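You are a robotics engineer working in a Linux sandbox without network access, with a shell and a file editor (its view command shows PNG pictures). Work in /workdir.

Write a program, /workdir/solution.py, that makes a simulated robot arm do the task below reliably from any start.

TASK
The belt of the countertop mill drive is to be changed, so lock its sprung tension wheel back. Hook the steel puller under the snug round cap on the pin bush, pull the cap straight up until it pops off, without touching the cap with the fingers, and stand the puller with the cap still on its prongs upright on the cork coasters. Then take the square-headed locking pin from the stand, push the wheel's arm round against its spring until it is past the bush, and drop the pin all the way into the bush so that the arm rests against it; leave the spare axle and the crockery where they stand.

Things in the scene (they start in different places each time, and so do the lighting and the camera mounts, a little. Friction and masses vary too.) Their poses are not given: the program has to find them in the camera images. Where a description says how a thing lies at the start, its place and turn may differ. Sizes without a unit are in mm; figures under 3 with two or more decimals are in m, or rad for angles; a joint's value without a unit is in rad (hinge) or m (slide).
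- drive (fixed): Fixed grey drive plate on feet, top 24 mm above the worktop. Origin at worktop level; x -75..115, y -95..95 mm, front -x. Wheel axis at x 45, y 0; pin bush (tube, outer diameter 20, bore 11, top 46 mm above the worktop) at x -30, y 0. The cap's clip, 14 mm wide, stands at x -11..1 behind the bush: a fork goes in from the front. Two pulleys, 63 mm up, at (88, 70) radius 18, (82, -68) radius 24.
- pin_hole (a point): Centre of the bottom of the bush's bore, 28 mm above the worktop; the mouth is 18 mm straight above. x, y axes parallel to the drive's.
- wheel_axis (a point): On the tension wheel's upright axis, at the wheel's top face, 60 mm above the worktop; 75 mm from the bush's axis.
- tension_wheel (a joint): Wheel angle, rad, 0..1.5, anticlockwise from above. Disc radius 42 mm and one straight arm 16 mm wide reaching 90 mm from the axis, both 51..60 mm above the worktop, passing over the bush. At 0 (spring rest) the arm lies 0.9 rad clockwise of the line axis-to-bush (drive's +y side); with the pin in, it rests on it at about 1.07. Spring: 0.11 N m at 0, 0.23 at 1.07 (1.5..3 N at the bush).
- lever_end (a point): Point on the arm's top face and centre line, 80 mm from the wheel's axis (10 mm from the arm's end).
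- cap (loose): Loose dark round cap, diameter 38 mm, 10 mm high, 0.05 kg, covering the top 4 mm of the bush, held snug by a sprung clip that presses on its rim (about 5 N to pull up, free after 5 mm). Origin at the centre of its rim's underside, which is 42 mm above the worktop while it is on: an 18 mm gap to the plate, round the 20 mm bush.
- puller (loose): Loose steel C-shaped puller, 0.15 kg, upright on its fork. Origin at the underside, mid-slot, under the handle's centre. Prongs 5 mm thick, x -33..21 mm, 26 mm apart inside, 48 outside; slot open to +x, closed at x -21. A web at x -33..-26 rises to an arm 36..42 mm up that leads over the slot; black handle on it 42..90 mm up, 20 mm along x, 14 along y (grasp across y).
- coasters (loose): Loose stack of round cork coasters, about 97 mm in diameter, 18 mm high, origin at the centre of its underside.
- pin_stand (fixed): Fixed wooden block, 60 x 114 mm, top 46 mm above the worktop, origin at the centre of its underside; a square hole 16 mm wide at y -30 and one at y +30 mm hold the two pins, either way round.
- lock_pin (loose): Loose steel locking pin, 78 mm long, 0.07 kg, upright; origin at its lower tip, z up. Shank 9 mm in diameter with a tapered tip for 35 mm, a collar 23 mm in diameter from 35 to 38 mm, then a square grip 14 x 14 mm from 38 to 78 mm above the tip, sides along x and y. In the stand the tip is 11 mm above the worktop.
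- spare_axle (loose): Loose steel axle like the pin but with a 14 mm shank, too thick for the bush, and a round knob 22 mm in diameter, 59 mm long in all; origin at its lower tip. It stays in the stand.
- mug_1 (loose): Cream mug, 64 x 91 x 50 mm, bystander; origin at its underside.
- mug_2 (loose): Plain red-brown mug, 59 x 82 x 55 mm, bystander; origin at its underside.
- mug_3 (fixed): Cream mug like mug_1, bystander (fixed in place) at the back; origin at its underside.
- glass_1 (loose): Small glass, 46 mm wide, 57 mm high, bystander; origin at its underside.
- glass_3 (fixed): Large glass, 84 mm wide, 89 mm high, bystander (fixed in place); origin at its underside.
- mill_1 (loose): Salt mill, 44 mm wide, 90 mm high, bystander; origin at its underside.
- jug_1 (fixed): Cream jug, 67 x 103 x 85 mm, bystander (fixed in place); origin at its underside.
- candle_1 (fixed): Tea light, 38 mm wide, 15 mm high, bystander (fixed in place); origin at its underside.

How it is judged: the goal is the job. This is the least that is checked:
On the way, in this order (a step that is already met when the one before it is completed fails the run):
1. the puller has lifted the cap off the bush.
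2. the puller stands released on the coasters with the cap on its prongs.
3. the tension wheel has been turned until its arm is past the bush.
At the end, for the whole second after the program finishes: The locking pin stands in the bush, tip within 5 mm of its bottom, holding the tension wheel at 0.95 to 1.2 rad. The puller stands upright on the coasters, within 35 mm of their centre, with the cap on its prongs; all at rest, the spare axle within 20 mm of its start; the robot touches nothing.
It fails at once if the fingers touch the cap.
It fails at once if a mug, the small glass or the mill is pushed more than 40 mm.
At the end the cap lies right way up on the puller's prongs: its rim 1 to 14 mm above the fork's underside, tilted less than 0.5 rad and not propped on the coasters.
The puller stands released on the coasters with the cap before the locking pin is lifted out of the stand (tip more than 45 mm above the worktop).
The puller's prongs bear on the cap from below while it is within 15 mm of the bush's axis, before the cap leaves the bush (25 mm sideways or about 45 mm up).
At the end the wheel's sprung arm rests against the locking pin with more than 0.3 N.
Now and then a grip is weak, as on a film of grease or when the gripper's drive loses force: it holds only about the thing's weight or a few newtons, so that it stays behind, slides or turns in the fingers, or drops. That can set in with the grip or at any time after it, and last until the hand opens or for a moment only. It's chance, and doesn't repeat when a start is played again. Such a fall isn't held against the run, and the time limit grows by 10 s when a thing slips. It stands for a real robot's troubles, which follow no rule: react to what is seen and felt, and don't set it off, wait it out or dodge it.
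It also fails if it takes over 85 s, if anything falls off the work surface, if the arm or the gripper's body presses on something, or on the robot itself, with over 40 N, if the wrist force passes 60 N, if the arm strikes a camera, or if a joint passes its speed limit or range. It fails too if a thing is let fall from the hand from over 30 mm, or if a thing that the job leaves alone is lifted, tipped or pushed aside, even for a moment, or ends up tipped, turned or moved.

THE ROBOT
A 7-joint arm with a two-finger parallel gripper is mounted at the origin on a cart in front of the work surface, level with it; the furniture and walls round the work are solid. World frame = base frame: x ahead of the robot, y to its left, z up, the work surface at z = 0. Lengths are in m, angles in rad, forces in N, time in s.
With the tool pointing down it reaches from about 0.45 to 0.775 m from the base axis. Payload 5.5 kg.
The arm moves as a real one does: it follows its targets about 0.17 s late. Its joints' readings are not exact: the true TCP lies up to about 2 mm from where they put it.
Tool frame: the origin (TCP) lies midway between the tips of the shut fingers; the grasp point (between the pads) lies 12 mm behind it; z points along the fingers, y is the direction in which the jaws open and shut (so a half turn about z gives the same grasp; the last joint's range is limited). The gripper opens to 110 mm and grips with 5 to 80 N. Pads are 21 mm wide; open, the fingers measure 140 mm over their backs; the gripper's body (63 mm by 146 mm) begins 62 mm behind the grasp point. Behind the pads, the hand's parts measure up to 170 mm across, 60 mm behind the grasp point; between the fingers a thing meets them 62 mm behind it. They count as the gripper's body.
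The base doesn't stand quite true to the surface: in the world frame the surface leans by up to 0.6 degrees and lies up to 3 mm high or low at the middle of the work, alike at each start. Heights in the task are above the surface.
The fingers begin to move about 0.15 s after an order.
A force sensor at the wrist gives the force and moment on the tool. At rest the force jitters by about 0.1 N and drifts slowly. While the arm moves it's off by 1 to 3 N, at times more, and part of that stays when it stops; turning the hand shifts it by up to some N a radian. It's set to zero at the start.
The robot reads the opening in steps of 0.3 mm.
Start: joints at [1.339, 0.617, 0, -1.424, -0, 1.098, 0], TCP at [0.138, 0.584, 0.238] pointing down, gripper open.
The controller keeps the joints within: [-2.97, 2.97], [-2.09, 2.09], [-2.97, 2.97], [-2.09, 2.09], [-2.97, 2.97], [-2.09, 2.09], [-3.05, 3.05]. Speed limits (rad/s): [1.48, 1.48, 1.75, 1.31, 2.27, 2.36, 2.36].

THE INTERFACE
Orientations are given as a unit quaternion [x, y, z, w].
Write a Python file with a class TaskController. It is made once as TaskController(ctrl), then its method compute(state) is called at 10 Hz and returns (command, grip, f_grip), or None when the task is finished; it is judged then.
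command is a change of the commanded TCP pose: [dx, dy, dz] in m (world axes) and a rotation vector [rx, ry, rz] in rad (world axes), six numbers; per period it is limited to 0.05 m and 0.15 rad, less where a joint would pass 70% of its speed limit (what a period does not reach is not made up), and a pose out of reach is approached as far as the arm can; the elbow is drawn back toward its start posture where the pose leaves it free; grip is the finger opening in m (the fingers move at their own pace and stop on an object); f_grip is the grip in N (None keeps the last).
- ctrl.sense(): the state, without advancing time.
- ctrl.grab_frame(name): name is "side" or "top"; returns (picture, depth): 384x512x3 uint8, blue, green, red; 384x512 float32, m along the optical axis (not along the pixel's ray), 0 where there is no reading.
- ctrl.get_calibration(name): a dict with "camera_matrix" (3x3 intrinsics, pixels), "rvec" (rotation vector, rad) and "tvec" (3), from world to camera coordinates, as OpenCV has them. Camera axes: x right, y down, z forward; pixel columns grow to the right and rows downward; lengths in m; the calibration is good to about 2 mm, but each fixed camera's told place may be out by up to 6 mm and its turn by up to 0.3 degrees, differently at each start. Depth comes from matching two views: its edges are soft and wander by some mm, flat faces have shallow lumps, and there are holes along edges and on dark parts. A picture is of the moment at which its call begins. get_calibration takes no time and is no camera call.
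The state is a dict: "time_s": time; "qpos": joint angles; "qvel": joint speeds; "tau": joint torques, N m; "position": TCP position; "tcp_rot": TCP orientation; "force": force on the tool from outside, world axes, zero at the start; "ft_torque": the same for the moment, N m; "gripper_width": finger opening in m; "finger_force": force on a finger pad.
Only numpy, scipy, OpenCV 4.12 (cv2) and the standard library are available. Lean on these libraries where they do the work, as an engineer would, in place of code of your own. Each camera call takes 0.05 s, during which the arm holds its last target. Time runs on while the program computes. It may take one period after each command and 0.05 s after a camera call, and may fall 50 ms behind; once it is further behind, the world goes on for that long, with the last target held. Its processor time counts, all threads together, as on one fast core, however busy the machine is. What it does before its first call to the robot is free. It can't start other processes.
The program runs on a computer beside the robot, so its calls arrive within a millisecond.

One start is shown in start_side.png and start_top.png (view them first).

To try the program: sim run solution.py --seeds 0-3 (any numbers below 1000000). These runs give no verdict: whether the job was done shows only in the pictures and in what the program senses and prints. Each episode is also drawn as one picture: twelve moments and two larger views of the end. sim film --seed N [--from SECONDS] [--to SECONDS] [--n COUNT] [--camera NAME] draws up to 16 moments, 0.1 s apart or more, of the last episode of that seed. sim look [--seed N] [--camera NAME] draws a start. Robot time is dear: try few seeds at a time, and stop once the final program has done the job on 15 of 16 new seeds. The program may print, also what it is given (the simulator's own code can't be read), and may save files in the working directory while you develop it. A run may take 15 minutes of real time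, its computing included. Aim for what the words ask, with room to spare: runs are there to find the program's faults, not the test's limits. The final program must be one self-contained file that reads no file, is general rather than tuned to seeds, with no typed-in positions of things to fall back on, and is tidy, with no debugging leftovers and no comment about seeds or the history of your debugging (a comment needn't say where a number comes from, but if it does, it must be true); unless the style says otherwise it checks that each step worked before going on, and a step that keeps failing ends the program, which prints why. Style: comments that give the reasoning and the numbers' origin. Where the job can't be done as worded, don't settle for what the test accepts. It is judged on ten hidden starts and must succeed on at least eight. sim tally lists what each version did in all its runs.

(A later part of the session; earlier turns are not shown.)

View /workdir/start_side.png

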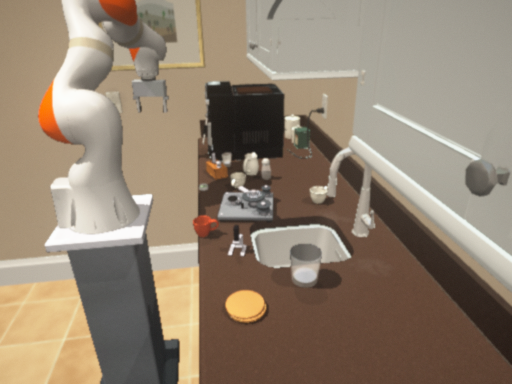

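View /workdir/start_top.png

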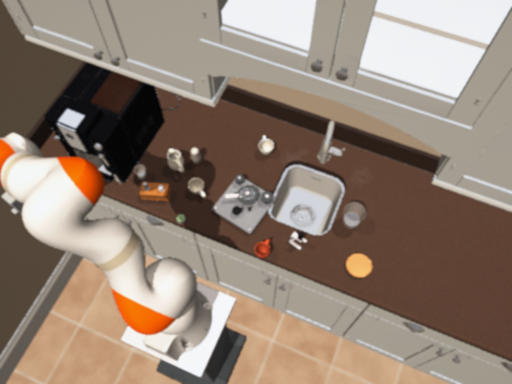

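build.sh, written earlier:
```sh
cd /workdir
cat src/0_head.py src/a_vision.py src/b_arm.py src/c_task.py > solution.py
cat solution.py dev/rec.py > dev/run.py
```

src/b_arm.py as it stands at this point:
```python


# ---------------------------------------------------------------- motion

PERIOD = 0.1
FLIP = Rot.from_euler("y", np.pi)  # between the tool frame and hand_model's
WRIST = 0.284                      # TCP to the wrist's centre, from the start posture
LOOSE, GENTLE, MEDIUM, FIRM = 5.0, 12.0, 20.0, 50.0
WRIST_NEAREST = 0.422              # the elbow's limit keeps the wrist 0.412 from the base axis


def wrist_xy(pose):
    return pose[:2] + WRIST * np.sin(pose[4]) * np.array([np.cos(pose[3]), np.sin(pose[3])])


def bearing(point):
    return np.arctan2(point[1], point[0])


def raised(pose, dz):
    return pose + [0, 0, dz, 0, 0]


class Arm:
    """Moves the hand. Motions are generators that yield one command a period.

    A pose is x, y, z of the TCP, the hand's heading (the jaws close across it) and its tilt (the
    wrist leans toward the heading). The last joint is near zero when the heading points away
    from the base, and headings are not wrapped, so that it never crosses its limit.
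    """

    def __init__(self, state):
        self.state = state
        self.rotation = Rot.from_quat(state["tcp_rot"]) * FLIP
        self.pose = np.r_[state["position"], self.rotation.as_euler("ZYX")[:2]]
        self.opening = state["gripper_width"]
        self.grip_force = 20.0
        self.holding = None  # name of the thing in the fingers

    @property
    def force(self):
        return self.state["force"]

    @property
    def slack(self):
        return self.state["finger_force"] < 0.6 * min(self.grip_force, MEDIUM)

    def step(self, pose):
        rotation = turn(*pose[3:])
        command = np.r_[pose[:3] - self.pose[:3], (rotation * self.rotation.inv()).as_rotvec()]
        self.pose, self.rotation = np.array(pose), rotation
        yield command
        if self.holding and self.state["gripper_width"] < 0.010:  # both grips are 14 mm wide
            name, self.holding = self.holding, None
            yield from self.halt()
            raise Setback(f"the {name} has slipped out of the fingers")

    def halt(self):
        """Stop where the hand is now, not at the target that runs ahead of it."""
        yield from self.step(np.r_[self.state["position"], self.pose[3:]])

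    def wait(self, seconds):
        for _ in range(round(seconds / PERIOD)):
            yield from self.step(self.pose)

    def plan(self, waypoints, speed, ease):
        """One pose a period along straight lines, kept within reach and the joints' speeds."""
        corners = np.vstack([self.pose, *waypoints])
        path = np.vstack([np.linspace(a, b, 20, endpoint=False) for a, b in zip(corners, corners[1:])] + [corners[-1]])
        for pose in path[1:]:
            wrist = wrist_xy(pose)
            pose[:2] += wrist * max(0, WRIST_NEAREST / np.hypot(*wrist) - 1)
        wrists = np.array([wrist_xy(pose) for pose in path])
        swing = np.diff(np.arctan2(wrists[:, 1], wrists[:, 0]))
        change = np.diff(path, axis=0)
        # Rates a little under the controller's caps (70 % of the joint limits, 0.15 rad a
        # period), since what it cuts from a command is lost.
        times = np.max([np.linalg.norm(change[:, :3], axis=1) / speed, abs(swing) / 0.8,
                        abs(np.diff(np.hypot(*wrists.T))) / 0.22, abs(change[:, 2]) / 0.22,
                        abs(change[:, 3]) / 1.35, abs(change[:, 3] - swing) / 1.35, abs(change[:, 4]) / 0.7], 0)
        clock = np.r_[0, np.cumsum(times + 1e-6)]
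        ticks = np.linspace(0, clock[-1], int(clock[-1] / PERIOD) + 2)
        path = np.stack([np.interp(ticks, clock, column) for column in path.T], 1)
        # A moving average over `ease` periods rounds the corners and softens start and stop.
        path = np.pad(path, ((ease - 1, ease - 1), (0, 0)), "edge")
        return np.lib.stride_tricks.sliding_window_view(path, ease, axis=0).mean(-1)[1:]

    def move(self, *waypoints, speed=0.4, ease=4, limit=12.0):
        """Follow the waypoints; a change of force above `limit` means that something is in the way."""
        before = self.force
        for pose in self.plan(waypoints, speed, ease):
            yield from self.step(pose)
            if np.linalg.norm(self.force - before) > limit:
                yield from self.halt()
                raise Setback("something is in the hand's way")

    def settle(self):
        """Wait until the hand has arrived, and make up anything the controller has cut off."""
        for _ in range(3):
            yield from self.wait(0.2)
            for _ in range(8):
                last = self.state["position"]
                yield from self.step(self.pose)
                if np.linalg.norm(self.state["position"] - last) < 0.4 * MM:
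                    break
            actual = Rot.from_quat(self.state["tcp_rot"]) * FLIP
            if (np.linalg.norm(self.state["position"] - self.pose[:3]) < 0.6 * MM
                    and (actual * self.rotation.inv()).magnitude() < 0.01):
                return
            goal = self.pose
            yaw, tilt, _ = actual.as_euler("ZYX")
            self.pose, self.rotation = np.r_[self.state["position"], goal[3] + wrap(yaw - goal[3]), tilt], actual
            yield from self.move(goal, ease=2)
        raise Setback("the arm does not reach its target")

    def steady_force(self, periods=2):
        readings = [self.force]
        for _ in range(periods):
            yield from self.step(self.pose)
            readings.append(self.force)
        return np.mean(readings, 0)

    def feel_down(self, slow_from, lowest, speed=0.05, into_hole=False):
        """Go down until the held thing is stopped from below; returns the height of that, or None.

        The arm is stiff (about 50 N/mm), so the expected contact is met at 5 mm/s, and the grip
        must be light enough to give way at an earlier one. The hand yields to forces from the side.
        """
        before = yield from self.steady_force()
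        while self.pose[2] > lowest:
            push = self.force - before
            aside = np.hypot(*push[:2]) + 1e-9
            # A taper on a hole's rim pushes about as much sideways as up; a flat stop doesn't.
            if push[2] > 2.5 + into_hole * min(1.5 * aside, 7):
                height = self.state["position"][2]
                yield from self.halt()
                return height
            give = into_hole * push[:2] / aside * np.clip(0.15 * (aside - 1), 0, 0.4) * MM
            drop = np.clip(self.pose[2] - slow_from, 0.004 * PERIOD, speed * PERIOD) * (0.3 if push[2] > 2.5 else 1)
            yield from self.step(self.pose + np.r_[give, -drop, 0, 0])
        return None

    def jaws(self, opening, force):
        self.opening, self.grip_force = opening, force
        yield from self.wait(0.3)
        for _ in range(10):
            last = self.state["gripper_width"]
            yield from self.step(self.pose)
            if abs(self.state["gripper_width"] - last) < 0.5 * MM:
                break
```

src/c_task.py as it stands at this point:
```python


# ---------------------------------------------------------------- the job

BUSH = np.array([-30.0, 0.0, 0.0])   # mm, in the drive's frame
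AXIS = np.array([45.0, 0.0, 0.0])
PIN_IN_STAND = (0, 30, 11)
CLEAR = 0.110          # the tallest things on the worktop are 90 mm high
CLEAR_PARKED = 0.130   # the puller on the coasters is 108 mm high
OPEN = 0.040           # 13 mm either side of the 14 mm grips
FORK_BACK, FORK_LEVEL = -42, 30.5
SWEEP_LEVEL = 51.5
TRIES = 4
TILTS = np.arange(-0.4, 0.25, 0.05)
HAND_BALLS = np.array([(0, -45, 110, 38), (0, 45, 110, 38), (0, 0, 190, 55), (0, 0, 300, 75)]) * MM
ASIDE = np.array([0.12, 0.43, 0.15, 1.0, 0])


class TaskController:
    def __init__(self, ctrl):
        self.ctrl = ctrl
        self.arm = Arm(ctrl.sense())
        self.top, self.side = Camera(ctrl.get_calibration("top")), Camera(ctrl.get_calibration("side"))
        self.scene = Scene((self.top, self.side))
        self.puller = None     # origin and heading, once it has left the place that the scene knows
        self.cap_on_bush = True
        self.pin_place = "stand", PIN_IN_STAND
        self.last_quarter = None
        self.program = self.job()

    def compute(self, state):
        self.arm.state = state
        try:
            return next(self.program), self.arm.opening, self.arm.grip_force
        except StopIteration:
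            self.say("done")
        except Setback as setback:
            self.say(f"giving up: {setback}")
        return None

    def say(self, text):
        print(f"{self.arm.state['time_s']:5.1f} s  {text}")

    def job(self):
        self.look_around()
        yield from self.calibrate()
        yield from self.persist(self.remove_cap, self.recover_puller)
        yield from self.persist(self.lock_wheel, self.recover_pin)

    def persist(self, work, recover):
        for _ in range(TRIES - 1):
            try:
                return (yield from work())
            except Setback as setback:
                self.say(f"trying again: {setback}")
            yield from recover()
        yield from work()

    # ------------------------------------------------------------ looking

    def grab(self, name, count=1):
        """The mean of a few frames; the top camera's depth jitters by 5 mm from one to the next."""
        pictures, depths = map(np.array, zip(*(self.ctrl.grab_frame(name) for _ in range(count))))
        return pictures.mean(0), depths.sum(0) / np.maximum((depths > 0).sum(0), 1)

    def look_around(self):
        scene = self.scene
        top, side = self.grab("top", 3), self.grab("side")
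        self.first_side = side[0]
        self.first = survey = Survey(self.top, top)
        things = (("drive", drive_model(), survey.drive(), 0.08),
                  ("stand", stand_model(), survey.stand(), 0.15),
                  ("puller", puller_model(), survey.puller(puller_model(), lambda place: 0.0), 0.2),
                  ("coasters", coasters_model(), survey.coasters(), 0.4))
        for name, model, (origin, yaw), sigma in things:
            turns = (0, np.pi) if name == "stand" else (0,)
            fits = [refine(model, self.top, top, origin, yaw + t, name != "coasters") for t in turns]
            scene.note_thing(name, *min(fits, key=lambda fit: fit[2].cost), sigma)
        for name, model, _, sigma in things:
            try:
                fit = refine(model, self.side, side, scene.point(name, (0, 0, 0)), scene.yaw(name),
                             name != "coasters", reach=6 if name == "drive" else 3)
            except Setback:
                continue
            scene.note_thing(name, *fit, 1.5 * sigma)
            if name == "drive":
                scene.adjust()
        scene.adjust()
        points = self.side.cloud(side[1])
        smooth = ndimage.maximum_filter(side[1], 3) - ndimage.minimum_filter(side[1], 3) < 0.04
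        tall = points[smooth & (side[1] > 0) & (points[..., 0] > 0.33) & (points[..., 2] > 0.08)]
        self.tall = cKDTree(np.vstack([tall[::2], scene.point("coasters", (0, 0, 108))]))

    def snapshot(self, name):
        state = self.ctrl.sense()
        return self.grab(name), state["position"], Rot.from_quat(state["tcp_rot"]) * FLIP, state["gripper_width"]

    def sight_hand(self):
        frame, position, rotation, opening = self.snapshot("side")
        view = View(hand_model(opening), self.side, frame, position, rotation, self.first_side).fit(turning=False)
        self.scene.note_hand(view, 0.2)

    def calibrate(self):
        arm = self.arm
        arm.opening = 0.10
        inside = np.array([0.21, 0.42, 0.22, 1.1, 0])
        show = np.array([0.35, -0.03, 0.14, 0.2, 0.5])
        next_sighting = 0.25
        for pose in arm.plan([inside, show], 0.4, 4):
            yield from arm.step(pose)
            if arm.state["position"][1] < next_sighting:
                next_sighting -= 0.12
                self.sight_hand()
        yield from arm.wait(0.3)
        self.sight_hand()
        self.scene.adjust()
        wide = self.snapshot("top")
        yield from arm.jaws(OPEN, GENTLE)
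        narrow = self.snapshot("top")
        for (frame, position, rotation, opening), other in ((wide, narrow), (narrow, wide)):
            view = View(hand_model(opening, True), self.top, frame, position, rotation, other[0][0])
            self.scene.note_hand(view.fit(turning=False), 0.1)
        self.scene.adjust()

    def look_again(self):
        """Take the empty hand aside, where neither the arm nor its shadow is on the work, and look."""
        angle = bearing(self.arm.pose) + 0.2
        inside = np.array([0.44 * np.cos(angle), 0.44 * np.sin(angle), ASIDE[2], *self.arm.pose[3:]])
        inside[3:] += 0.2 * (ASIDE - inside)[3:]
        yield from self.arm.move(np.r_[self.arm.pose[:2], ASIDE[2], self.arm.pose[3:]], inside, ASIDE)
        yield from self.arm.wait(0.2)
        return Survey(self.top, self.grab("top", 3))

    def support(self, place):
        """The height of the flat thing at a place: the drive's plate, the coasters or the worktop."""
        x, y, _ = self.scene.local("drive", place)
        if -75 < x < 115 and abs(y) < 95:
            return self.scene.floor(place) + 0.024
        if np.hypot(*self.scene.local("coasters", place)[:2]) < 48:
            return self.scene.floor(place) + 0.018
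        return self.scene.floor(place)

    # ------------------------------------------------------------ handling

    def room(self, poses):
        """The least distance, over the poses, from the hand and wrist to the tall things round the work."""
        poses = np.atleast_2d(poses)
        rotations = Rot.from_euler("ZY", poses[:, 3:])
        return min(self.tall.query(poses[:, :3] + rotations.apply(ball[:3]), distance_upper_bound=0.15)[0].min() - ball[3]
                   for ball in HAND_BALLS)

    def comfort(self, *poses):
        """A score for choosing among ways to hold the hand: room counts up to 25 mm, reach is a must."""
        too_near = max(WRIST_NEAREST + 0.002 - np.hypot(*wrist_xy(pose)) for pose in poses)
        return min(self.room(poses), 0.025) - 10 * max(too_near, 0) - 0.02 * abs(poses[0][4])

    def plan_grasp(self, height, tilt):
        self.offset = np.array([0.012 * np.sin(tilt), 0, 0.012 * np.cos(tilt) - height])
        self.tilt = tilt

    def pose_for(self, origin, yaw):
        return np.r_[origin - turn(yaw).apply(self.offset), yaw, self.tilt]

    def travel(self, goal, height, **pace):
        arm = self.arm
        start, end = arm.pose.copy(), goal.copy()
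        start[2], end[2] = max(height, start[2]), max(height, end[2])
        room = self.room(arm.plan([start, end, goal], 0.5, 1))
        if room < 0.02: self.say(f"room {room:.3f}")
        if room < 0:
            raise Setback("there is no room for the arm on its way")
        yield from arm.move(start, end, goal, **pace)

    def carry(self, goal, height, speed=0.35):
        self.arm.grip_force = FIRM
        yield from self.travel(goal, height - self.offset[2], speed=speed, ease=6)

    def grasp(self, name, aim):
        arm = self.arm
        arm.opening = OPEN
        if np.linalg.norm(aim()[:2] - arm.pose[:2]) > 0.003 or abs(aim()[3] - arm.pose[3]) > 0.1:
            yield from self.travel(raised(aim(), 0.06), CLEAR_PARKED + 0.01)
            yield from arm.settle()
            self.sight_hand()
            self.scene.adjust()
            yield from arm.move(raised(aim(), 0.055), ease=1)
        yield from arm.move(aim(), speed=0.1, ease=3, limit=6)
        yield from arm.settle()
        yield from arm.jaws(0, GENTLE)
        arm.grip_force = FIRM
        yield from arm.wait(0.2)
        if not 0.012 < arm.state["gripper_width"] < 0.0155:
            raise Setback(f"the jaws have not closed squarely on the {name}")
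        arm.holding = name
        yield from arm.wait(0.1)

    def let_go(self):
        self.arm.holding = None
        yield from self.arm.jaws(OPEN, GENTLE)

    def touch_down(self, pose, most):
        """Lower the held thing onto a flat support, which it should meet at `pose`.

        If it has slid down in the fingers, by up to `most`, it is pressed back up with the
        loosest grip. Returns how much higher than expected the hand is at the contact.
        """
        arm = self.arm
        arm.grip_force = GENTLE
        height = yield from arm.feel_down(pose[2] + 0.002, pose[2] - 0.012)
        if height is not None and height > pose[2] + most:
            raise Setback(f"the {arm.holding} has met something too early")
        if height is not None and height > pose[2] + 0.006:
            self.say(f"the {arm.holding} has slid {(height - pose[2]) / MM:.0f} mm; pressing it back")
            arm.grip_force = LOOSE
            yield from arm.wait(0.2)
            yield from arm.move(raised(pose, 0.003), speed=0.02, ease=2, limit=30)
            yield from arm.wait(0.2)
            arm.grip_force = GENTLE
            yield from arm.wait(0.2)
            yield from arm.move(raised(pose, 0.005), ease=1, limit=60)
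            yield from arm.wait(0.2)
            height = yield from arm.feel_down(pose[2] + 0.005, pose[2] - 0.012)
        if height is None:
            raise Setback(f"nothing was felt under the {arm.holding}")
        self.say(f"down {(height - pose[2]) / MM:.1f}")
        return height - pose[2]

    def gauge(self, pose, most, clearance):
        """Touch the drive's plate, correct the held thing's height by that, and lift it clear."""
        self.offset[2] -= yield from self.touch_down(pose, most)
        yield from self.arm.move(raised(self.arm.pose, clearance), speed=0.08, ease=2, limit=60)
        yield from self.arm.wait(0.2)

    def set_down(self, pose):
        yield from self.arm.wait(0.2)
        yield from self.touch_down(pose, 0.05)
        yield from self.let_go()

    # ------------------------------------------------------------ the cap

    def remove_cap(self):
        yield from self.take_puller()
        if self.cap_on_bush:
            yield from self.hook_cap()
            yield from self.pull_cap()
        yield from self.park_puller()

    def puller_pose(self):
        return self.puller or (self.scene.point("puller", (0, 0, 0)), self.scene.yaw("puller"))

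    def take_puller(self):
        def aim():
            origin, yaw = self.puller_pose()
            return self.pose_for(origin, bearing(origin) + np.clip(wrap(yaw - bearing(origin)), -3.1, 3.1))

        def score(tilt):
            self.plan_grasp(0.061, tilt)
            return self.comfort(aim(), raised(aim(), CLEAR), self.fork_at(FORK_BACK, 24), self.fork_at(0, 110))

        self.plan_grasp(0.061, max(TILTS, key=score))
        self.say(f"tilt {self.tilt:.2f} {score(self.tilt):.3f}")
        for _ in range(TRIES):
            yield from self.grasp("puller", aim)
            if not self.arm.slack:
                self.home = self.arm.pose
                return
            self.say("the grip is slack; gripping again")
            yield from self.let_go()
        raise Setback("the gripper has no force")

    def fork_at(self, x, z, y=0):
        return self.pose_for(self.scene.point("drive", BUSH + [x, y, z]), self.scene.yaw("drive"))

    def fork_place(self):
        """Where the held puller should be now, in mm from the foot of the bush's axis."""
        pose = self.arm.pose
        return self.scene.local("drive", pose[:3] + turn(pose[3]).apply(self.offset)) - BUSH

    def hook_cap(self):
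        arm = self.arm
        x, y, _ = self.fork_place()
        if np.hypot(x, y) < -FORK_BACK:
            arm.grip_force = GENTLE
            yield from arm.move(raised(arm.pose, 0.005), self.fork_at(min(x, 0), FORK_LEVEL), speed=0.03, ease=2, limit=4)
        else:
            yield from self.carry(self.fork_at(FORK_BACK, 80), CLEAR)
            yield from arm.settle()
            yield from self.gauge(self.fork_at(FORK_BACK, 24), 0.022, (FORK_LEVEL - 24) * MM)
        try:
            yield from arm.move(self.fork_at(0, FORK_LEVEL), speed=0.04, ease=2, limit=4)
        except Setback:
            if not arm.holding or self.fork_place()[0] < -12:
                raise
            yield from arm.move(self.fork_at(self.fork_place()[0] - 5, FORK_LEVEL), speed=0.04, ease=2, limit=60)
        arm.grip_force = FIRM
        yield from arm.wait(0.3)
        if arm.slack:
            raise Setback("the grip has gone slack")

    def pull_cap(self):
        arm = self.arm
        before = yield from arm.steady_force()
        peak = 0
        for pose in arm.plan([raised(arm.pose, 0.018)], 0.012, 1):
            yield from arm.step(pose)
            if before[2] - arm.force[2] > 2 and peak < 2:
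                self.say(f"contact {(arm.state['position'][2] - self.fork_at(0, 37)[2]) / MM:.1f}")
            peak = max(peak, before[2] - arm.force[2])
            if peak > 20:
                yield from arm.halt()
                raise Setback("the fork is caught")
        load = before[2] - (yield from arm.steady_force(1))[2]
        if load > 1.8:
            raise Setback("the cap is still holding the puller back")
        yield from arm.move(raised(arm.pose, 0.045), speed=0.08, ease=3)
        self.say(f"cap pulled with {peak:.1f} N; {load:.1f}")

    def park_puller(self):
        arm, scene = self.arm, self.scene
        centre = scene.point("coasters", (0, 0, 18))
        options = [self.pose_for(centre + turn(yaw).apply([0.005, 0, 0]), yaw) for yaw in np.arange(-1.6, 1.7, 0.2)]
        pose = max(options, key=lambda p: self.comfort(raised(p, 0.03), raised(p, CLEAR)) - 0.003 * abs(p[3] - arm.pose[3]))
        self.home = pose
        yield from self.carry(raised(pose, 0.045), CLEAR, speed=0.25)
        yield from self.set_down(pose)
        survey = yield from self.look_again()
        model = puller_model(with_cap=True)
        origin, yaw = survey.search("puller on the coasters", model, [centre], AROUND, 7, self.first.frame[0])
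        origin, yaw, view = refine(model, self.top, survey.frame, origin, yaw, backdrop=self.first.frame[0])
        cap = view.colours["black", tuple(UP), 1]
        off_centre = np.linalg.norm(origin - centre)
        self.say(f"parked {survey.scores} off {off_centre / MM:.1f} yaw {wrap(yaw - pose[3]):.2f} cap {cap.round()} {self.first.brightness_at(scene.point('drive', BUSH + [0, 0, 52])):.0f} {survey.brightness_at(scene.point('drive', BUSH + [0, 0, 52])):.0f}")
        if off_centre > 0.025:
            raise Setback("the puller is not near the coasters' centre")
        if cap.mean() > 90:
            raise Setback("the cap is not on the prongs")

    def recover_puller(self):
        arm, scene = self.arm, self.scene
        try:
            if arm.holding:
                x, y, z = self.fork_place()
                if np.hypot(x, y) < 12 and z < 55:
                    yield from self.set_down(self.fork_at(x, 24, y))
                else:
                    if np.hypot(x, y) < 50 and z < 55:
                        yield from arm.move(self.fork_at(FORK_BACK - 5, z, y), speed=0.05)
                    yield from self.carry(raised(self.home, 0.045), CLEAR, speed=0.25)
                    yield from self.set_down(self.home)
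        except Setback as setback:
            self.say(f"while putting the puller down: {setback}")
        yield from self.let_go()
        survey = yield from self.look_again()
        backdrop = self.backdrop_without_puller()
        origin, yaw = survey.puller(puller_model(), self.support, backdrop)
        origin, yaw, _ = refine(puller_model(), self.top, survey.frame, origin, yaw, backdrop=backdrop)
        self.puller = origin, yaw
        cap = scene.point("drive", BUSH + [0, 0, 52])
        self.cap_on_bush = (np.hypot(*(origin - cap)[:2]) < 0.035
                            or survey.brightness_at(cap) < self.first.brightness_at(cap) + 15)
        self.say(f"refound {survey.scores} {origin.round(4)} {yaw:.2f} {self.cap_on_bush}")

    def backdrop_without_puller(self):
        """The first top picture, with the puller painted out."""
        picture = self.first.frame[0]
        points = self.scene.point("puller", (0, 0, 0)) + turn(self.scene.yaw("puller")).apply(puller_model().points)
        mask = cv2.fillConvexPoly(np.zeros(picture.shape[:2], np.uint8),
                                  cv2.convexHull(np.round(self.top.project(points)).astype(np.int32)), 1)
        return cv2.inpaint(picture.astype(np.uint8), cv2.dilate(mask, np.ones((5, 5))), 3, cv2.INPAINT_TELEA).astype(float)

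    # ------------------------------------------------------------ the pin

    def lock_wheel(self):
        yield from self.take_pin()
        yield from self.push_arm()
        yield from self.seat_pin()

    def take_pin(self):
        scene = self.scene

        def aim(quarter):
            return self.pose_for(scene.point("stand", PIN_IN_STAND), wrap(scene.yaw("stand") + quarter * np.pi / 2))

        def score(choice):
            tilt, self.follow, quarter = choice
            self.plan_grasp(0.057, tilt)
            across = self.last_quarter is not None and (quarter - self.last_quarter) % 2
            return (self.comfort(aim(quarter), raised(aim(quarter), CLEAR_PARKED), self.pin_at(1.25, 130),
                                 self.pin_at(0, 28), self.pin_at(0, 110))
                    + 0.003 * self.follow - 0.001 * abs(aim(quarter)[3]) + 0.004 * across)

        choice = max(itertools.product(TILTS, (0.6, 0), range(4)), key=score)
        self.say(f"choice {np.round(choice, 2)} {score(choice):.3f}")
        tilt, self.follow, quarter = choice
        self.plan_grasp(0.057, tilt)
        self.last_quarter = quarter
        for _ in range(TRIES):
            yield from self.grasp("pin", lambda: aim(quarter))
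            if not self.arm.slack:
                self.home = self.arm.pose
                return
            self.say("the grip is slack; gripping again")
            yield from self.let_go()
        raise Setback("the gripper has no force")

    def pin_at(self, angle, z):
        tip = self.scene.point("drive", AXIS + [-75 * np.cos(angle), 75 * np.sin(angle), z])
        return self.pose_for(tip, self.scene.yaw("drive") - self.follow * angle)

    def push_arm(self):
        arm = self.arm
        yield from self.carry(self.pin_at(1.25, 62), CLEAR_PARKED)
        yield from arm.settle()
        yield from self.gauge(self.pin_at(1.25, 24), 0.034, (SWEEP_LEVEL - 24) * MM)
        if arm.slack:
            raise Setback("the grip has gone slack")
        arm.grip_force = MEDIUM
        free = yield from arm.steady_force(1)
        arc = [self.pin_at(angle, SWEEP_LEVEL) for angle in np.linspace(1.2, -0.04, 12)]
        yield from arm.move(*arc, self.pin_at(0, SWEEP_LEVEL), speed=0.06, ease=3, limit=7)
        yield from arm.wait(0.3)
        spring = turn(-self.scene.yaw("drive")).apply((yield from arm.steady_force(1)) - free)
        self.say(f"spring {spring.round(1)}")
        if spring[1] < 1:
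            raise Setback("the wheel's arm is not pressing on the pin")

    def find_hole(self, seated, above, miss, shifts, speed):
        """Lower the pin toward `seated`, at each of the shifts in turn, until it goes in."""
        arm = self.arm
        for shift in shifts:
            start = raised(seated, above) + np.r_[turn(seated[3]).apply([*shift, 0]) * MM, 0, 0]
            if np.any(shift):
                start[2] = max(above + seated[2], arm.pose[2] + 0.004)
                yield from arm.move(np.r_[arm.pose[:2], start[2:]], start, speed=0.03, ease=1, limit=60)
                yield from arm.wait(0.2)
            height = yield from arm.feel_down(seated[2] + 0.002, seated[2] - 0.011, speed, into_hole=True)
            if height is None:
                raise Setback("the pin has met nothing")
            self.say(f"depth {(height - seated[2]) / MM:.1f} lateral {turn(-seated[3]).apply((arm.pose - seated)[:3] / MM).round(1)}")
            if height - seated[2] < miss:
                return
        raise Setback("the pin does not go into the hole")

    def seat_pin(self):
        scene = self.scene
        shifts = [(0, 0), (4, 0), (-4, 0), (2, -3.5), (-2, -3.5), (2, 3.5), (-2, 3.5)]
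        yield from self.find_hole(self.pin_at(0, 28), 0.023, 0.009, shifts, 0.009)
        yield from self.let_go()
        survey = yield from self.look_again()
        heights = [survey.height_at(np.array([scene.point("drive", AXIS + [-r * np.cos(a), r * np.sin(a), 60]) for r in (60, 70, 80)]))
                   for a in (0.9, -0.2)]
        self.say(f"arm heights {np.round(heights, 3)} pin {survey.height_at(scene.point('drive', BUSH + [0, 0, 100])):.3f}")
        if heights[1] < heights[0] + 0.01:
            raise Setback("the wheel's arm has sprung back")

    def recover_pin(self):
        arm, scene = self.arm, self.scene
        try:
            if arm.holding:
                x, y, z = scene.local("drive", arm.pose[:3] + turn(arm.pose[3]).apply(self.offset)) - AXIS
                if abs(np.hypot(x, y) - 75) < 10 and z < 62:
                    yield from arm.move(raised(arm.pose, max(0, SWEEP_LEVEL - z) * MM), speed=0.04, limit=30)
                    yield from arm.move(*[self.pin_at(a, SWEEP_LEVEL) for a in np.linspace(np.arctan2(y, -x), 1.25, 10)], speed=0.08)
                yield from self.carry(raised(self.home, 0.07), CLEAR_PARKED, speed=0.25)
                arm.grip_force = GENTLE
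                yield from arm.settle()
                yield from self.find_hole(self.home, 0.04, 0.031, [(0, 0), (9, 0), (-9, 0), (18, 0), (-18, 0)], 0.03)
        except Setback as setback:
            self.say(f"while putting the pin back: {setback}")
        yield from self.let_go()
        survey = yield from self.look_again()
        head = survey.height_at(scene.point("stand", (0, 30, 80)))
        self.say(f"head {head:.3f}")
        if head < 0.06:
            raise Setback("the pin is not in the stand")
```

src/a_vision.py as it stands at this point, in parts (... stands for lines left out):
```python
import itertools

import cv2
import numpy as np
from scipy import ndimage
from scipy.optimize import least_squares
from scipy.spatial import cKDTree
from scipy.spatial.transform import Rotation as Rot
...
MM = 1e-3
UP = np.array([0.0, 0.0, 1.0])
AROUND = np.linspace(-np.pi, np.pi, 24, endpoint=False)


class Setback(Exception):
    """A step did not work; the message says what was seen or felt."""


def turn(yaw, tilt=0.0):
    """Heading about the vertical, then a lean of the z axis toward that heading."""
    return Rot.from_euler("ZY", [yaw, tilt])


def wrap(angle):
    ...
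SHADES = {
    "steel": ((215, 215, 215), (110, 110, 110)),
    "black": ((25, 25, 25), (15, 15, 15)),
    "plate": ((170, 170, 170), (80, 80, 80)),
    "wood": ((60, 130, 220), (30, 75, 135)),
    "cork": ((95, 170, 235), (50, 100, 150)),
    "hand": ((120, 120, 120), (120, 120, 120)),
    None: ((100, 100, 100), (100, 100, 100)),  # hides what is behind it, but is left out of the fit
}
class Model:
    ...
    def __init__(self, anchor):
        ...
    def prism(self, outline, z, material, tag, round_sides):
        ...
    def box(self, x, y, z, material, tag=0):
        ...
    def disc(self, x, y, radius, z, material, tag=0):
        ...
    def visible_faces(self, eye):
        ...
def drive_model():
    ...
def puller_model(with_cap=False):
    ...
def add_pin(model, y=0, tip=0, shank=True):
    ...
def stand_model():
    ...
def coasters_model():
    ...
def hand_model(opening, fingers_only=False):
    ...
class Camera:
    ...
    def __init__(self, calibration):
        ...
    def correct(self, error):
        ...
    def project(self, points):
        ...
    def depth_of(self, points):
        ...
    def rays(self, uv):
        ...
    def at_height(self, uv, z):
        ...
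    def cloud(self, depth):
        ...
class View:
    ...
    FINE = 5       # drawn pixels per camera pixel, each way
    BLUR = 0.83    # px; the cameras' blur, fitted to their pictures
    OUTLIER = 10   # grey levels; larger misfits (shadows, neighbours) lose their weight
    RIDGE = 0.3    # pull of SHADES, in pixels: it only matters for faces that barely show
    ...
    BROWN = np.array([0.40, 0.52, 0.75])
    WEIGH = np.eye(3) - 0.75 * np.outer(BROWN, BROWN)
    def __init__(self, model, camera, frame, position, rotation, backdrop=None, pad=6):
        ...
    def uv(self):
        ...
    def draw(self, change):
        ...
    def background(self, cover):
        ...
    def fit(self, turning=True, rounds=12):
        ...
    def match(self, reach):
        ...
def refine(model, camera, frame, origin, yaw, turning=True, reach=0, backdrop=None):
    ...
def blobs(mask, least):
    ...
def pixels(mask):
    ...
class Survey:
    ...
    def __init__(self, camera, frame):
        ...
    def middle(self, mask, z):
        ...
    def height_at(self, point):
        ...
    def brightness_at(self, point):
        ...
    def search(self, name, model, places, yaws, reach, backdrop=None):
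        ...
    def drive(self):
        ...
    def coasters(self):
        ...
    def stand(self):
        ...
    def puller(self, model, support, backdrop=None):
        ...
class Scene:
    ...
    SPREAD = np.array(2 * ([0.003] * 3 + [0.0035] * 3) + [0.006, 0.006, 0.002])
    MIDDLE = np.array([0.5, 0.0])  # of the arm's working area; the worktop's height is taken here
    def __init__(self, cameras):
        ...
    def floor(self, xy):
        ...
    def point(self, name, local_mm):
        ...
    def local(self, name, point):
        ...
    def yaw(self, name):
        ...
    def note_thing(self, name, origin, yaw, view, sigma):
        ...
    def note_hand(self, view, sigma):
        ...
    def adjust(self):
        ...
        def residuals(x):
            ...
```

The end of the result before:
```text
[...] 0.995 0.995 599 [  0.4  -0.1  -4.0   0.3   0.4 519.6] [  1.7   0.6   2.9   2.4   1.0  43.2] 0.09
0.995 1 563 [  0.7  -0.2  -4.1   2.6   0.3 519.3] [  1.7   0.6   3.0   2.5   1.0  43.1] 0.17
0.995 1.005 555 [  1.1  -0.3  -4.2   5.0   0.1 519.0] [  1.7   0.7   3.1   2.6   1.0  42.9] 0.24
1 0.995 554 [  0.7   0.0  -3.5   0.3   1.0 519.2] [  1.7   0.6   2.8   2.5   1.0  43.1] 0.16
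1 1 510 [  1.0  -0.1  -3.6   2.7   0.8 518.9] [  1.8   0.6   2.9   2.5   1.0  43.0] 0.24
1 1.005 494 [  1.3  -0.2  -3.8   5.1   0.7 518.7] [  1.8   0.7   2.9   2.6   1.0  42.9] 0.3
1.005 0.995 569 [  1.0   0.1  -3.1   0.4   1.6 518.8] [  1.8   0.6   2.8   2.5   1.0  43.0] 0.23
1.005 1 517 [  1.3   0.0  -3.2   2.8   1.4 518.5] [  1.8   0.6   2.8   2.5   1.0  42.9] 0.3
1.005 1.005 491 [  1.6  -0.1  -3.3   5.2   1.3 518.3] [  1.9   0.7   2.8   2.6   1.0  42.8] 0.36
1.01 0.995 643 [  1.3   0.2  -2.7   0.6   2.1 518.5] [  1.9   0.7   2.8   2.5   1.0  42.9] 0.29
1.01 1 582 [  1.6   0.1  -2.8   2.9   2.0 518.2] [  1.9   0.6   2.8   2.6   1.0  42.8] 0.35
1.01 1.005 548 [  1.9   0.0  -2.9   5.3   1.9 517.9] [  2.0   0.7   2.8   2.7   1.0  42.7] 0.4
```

```bash
cd /workdir; python3 - <<'E'
s=open('src/b_arm.py').read()
a=s.index("        wrists = np.array");b=s.index("        clock = ")
s=s[:a]+'''        # The controller cuts a command that passes 70 % of a joint's speed limit or 0.15 rad a
        # period, and what it cuts is lost. So follow the joints along the path as it would (by
        # the pseudo-inverse), and leave room for its pull on the elbow.
        rotations = Rot.from_euler("ZY", path[:, 3:])
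        twists = np.c_[np.diff(path[:, :3], axis=0), (rotations[1:] * rotations[:-1].inv()).as_rotvec()]
        joints, times = np.array(self.state["qpos"]), []
        for twist in twists:
            change = np.linalg.lstsq(jacobian(joints), twist, rcond=None)[0]
            joints += change
            times.append(max(np.linalg.norm(twist[:3]) / speed, np.linalg.norm(twist[3:]) / 1.4,
                             np.max(abs(change) / JOINT_SPEEDS) / 0.6) + 1e-6)
'''+s[b:]
s=s.replace("np.cumsum(times + 1e-6)","np.cumsum(times)")
s=s.replace('''    def plan(self, waypoints, speed, ease):
        """One pose a period along straight lines, kept within reach and the joints' speeds."""
''','''    def line(self, waypoints):
        """Poses along straight lines through the waypoints, bent outward where they'd be out of reach."""
''').replace('''np.hypot(*wrist) - 1)
''','''np.hypot(*wrist) - 1)
        return path

    def plan(self, waypoints, speed, ease):
        """One pose a period along that line."""
        path = self.line(waypoints)
''')
s=s.replace("def wrist_xy",'''JOINT_SPEEDS = np.array([1.48, 1.48, 1.75, 1.31, 2.27, 2.36, 2.36])
JOINT_AXES = np.array([(0, 0, 1), (0, 1, 0), (0, 0, 1), (0, -1, 0), (0, 0, 1), (0, 1, 0), (0, 0, 1)], float)
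LINKS = (0.36, 0, 0.42, 0, 0.40, 0, WRIST)  # a KUKA iiwa 14's; they reproduce the reported TCP


def jacobian(joints):
    rotation, point, axes, points = np.eye(3), np.zeros(3), [], []
    for axis, link, angle in zip(JOINT_AXES, LINKS, joints):
        axes.append(rotation @ axis)
        points.append(point)
        rotation = rotation @ cv2.Rodrigues(axis * angle)[0]
        point = point + link * rotation[:, 2]
    return np.vstack([np.cross(axes, point - np.array(points)).T, np.transpose(axes)])


def wrist_xy''',1).replace("from the base axis\n\n\nJOINT","from the base axis\nJOINT").replace("WRIST = 0.284 ","WRIST = 0.2835")
s=s.replace("yield from self.wait(0.2)\n            for _ in range(8)","yield from self.wait(0.2)\n            for _ in range(8)")
open('src/b_arm.py','w').write(s)

s=open('src/c_task.py').read()
s=s.replace("self.room(arm.plan([start, end, goal], 0.5, 1))","self.room(arm.line([start, end, goal]))")
s=s.replace("        self.arm.grip_force = FIRM\n        yield from self.travel(","        self.arm.grip_force = MEDIUM\n        yield from self.travel(")
s=s.replace("        arm.grip_force = FIRM\n        yield from arm.wait(0.2)\n        if not 0.012","        arm.grip_force = MEDIUM\n        yield from arm.wait(0.2)\n        if not 0.012")
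s=s.replace("self.fork_at(FORK_BACK, 80), CLEAR)","self.fork_at(FORK_BACK, 90), CLEAR)").replace("self.pin_at(1.25, 62), CLEAR_PARKED)\n        yield from arm.settle()\n","""self.pin_at(1.25, 90), CLEAR_PARKED)
        yield from arm.settle()
        self.dev_sight()
""")
s=s.replace('''        yield from self.carry(raised(pose, 0.045), CLEAR, speed=0.25)
''','''        yield from self.carry(raised(pose, 0.05), CLEAR, speed=0.25)
''').replace('''        yield from self.arm.wait(0.2)
        yield from self.touch_down(pose, 0.05)''','''        yield from self.arm.settle()
        yield from self.touch_down(pose, 0.05)''')
a=s.index("        try:\n            yield from arm.move(self.fork_at(0, FORK_LEVEL)");b=s.index("        arm.grip_force = FIRM\n        yield from arm.wait(0.3)")
s=s[:a]+"        yield from self.slide_fork_in()\n"+s[b:]
s=s.replace("    def pull_cap(self):",'''    def slide_fork_in(self):
        arm = self.arm
        for y in (0, 4, -4):
            if y:
                x, last_y, _ = self.fork_place()
                yield from arm.move(self.fork_at(x - 8, FORK_LEVEL, last_y), self.fork_at(x - 8, FORK_LEVEL, y), speed=0.04, ease=1, limit=60)
                yield from arm.wait(0.3)
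            try:
                yield from arm.move(self.fork_at(0, FORK_LEVEL, y), speed=0.035, ease=2, limit=4)
                return
            except Blocked:
                x = self.fork_place()[0]
                self.say(f"the fork is stopped {-x:.0f} mm short")
            if x > -12:
                yield from arm.move(self.fork_at(x - 5, FORK_LEVEL, y), speed=0.04, ease=2, limit=60)
                return
        raise Setback("the fork does not go round the bush")

    def pull_cap(self):''')
a=s.index("        model = puller_model(with_cap=True)");b=s.index("    def recover_puller")
s=s[:a]+'''        model = puller_model(with_cap=True)
        origin, yaw = survey.search("puller on the coasters", model, [centre], AROUND, 7, self.first.frame[0])
        origin, yaw, from_top = refine(model, self.top, survey.frame, origin, yaw, backdrop=self.first.frame[0])
        if np.linalg.norm(origin - centre) > 0.025:
            raise Setback("the puller is not near the coasters' centre")
        shades = [from_top.colours[CAP_TOP].mean()]
        with contextlib.suppress(Setback):
            from_side = View(model, self.side, self.grab("side"), origin, turn(yaw), self.first_side).fit()
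            shades.append(from_side.colours[CAP_TOP].mean())
        self.say(f"parked {survey.scores} {np.round(shades)}")
        if min(shades) > 90:
            raise Setback("the cap is not on the prongs")

    def dev_sight(self):
        frame, position, rotation, opening = self.snapshot("side")
        view = View(hand_model(opening), self.side, frame, position, rotation, self.first_side).fit(turning=False)
        c, p, uv, _ = self.scene.hand_seen[-1]
        self.say(f"sight drive {(view.change[:2] * c.depth_of(position) / .37).round(1)} stand {((uv - c.project(p)) * c.depth_of(p) / .37).round(1)}")

'''+s[b:]
s=s.replace("TRIES = 4","TRIES = 4\nCAP_TOP = (\"black\", (0.0, 0.0, 1.0), 1)",1)
open('src/c_task.py','w').write(s)
s=open('src/a_vision.py').read().replace("import itertools\n","import contextlib\nimport itertools\n",1)
s=s.replace("def turn(yaw",'''class Blocked(Setback):
    """A motion was stopped by an unexpected force."""


def turn(yaw''',1)
open('src/a_vision.py','w').write(s)
s=open('src/b_arm.py').read().replace('raise Setback("something is in','raise Blocked("something is in')
open('src/b_arm.py','w').write(s)
E
sh dev/build.sh; rm data/r*.pkl.bak 2>/dev/null; sim run dev/run.py --seeds 14-16,20-22 2>&1 | cut -c1-220 | grep -v -e printed -e drawn -e contact
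```

```text
seed 14: ran (51.38 s, 0.47 s of it while the program computed)
  peaks (forces smoothed over 0.04 s; joint_speed as a share of its limit): {'wrist_N': 12.19, 'joint_speed': 0.59}
      3.9 s  tilt -0.00 0.025
     12.5 s  down -0.9
     17.3 s  cap pulled with 5.3 N; 0.5
     22.3 s  down 0.3
     26.7 s  parked {'puller on the coasters': 0.91} [31. 28.]
     26.7 s  choice [-0.25  0.    2.  ] 0.020
     32.9 s  **** weak 8.2 w 14.0 z 58
     33.0 s  the grip is slack; gripping again
     37.9 s  sight drive [-0.8 -0.6] stand [0.4 0.2]
     39.8 s  down 1.8
     42.9 s  spring [0.3 3.  0.2]
     46.9 s  depth -0.5 lateral [ 3.4  2.  -0.5]
     49.9 s  arm heights [0.023 0.048] pin 0.075
     49.9 s  done
    id 26376 plane [0.3 4.  3.3] res 0.47 max 1.7 {'drive': [0.617, -0.001, 0.217], 'stand': [0.381, -0.446, 3.165], 'puller': [0.392, 0.28, 0.333], 'coasters': [0.498, -0.481, 0.0]}
seed 15: ran (47.23 s, 0.53 s of it while the program computed)
  peaks (forces smoothed over 0.04 s; joint_speed as a share of its limit): {'wrist_N': 25.66, 'joint_speed': 0.59}
      3.9 s  tilt -0.00 0.025
     12.6 s  down 2.0
     17.4 s  cap pulled with 5.9 N; 0.8
     23.8 s  down -3.3
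     28.2 s  parked {'puller on the coasters': 0.82} [103.  37.]
     28.2 s  choice [-0.15  0.6   0.  ] 0.024
     34.2 s  sight drive [-0.9  1.3] stand [-0.3  2. ]
     36.3 s  down 1.2
     39.4 s  spring [ 0.3  3.6 -0.1]
     43.3 s  depth -2.0 lateral [ 0.1  0.3 -2. ]
     45.8 s  arm heights [0.032 0.049] pin 0.075
     45.8 s  done
    id 27240 plane [-12.6   1.    0.6] res 0.69 max 2.2 {'drive': [0.515, 0.076, -0.275], 'stand': [0.386, 0.28, -0.012], 'puller': [0.417, -0.331, -1.472], 'coasters': [0.441, -0.507, 0.0]}
seed 16: ran (46.26 s, 0.76 s of it while the program computed)
  peaks (forces smoothed over 0.04 s; joint_speed as a share of its limit): {'wrist_N': 23.46, 'joint_speed': 0.6}
      4.1 s  tilt 0.05 0.024
     13.1 s  down 1.3
     17.9 s  cap pulled with 4.9 N; 0.4
     22.9 s  down -1.7
     26.6 s  parked {'puller on the coasters': 0.86} [98. 51.]
     26.6 s  choice [-0.   0.6  2. ] 0.027
     32.8 s  sight drive [-0.2 -0.7] stand [0.5 0. ]
     35.3 s  down -0.4
     38.4 s  spring [-0.3  3.  -0.5]
     42.1 s  depth -1.2 lateral [ 0.1  0.2 -1.2]
     44.8 s  arm heights [0.03  0.061] pin 0.081
     44.8 s  done
    id 27806 plane [-8.   1.6  0.3] res 0.91 max 3.5 {'drive': [0.49, -0.027, -0.092], 'stand': [0.4, 0.287, 2.875], 'puller': [0.487, -0.468, 0.818], 'coasters': [0.405, -0.364, 0.0]}
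seed 20: ran (18.04 s, 0.54 s of it while the program computed)
  peaks (forces smoothed over 0.04 s; joint_speed as a share of its limit): {'wrist_N': 21.5, 'joint_speed': 0.59}
      3.9 s  tilt 0.10 0.023
     13.7 s  trying again: the puller has met something too early
     13.9 s  while putting the puller down: something is in the hand's way
     16.5 s  giving up: no upright puller is to be seen
    id 27878 plane [-3.4  0.1  1.8] res 0.4 max 1.1 {'drive': [0.479, -0.016, 0.014], 'stand': [0.397, 0.342, -0.165], 'puller': [0.385, -0.305, -2.823], 'coasters': [0.424, -0.431, 0.0]}
seed 21: ran (49.23 s, 0.33 s of it while the program computed)
  peaks (forces smoothed over 0.04 s; joint_speed as a share of its limit): {'wrist_N': 24.09, 'joint_speed': 0.64}
      3.8 s  tilt -0.00 0.025
     13.9 s  down -2.5
     18.7 s  cap pulled with 5.6 N; 0.7
     23.9 s  down -1.0
     28.2 s  parked {'puller on the coasters': 0.81} [72. 59.]
     28.2 s  choice [-0.   0.6  2. ] 0.027
     34.0 s  **** weak 5.5 w 14.0 z 84
     36.4 s  sight drive [-1.  -0.7] stand [0.1 1.4]
     38.2 s  down 5.3
     41.3 s  spring [ 0.1  3.4 -0.2]
     45.1 s  depth -1.7 lateral [ 0.3 -0.1 -1.7]
     47.8 s  arm heights [0.029 0.06 ] pin 0.083
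     47.8 s  done
    id 30236 plane [-5.2 -0.8  1.5] res 0.73 max 2.5 {'drive': [0.5, -0.016, -0.248], 'stand': [0.395, -0.307, -3.024], 'puller': [0.462, 0.312, -1.659], 'coasters': [0.51, -0.454, 0.0]}
seed 22: ran (47.76 s, 0.56 s of it while the program computed)
  peaks (forces smoothed over 0.04 s; joint_speed as a share of its limit): {'wrist_N': 20.79, 'joint_speed': 0.59}
      4.0 s  tilt -0.00 0.025
     12.4 s  down -0.9
     17.1 s  cap pulled with 4.9 N; 0.7
     22.7 s  down -1.6
     26.9 s  parked {'puller on the coasters': 0.88} [92. 55.]
     26.9 s  choice [-0.   0.6  0. ] 0.027
     35.0 s  sight drive [-0.  -0.5] stand [0.3 0.2]
     36.9 s  down 1.8
     40.0 s  spring [-0.2  2.9 -0.3]
     43.6 s  depth -0.8 lateral [ 0.1  0.2 -0.8]
     46.3 s  arm heights [0.022 0.058] pin 0.081
     46.3 s  done
    id 29440 plane [-6.4  2.9  0.5] res 0.52 max 2.1 {'drive': [0.526, 0.006, 0.089], 'stand': [0.444, -0.341, 0.11], 'puller': [0.397, 0.262, 0.181], 'coasters': [0.391, -0.49, 0.0]}
6 run
```

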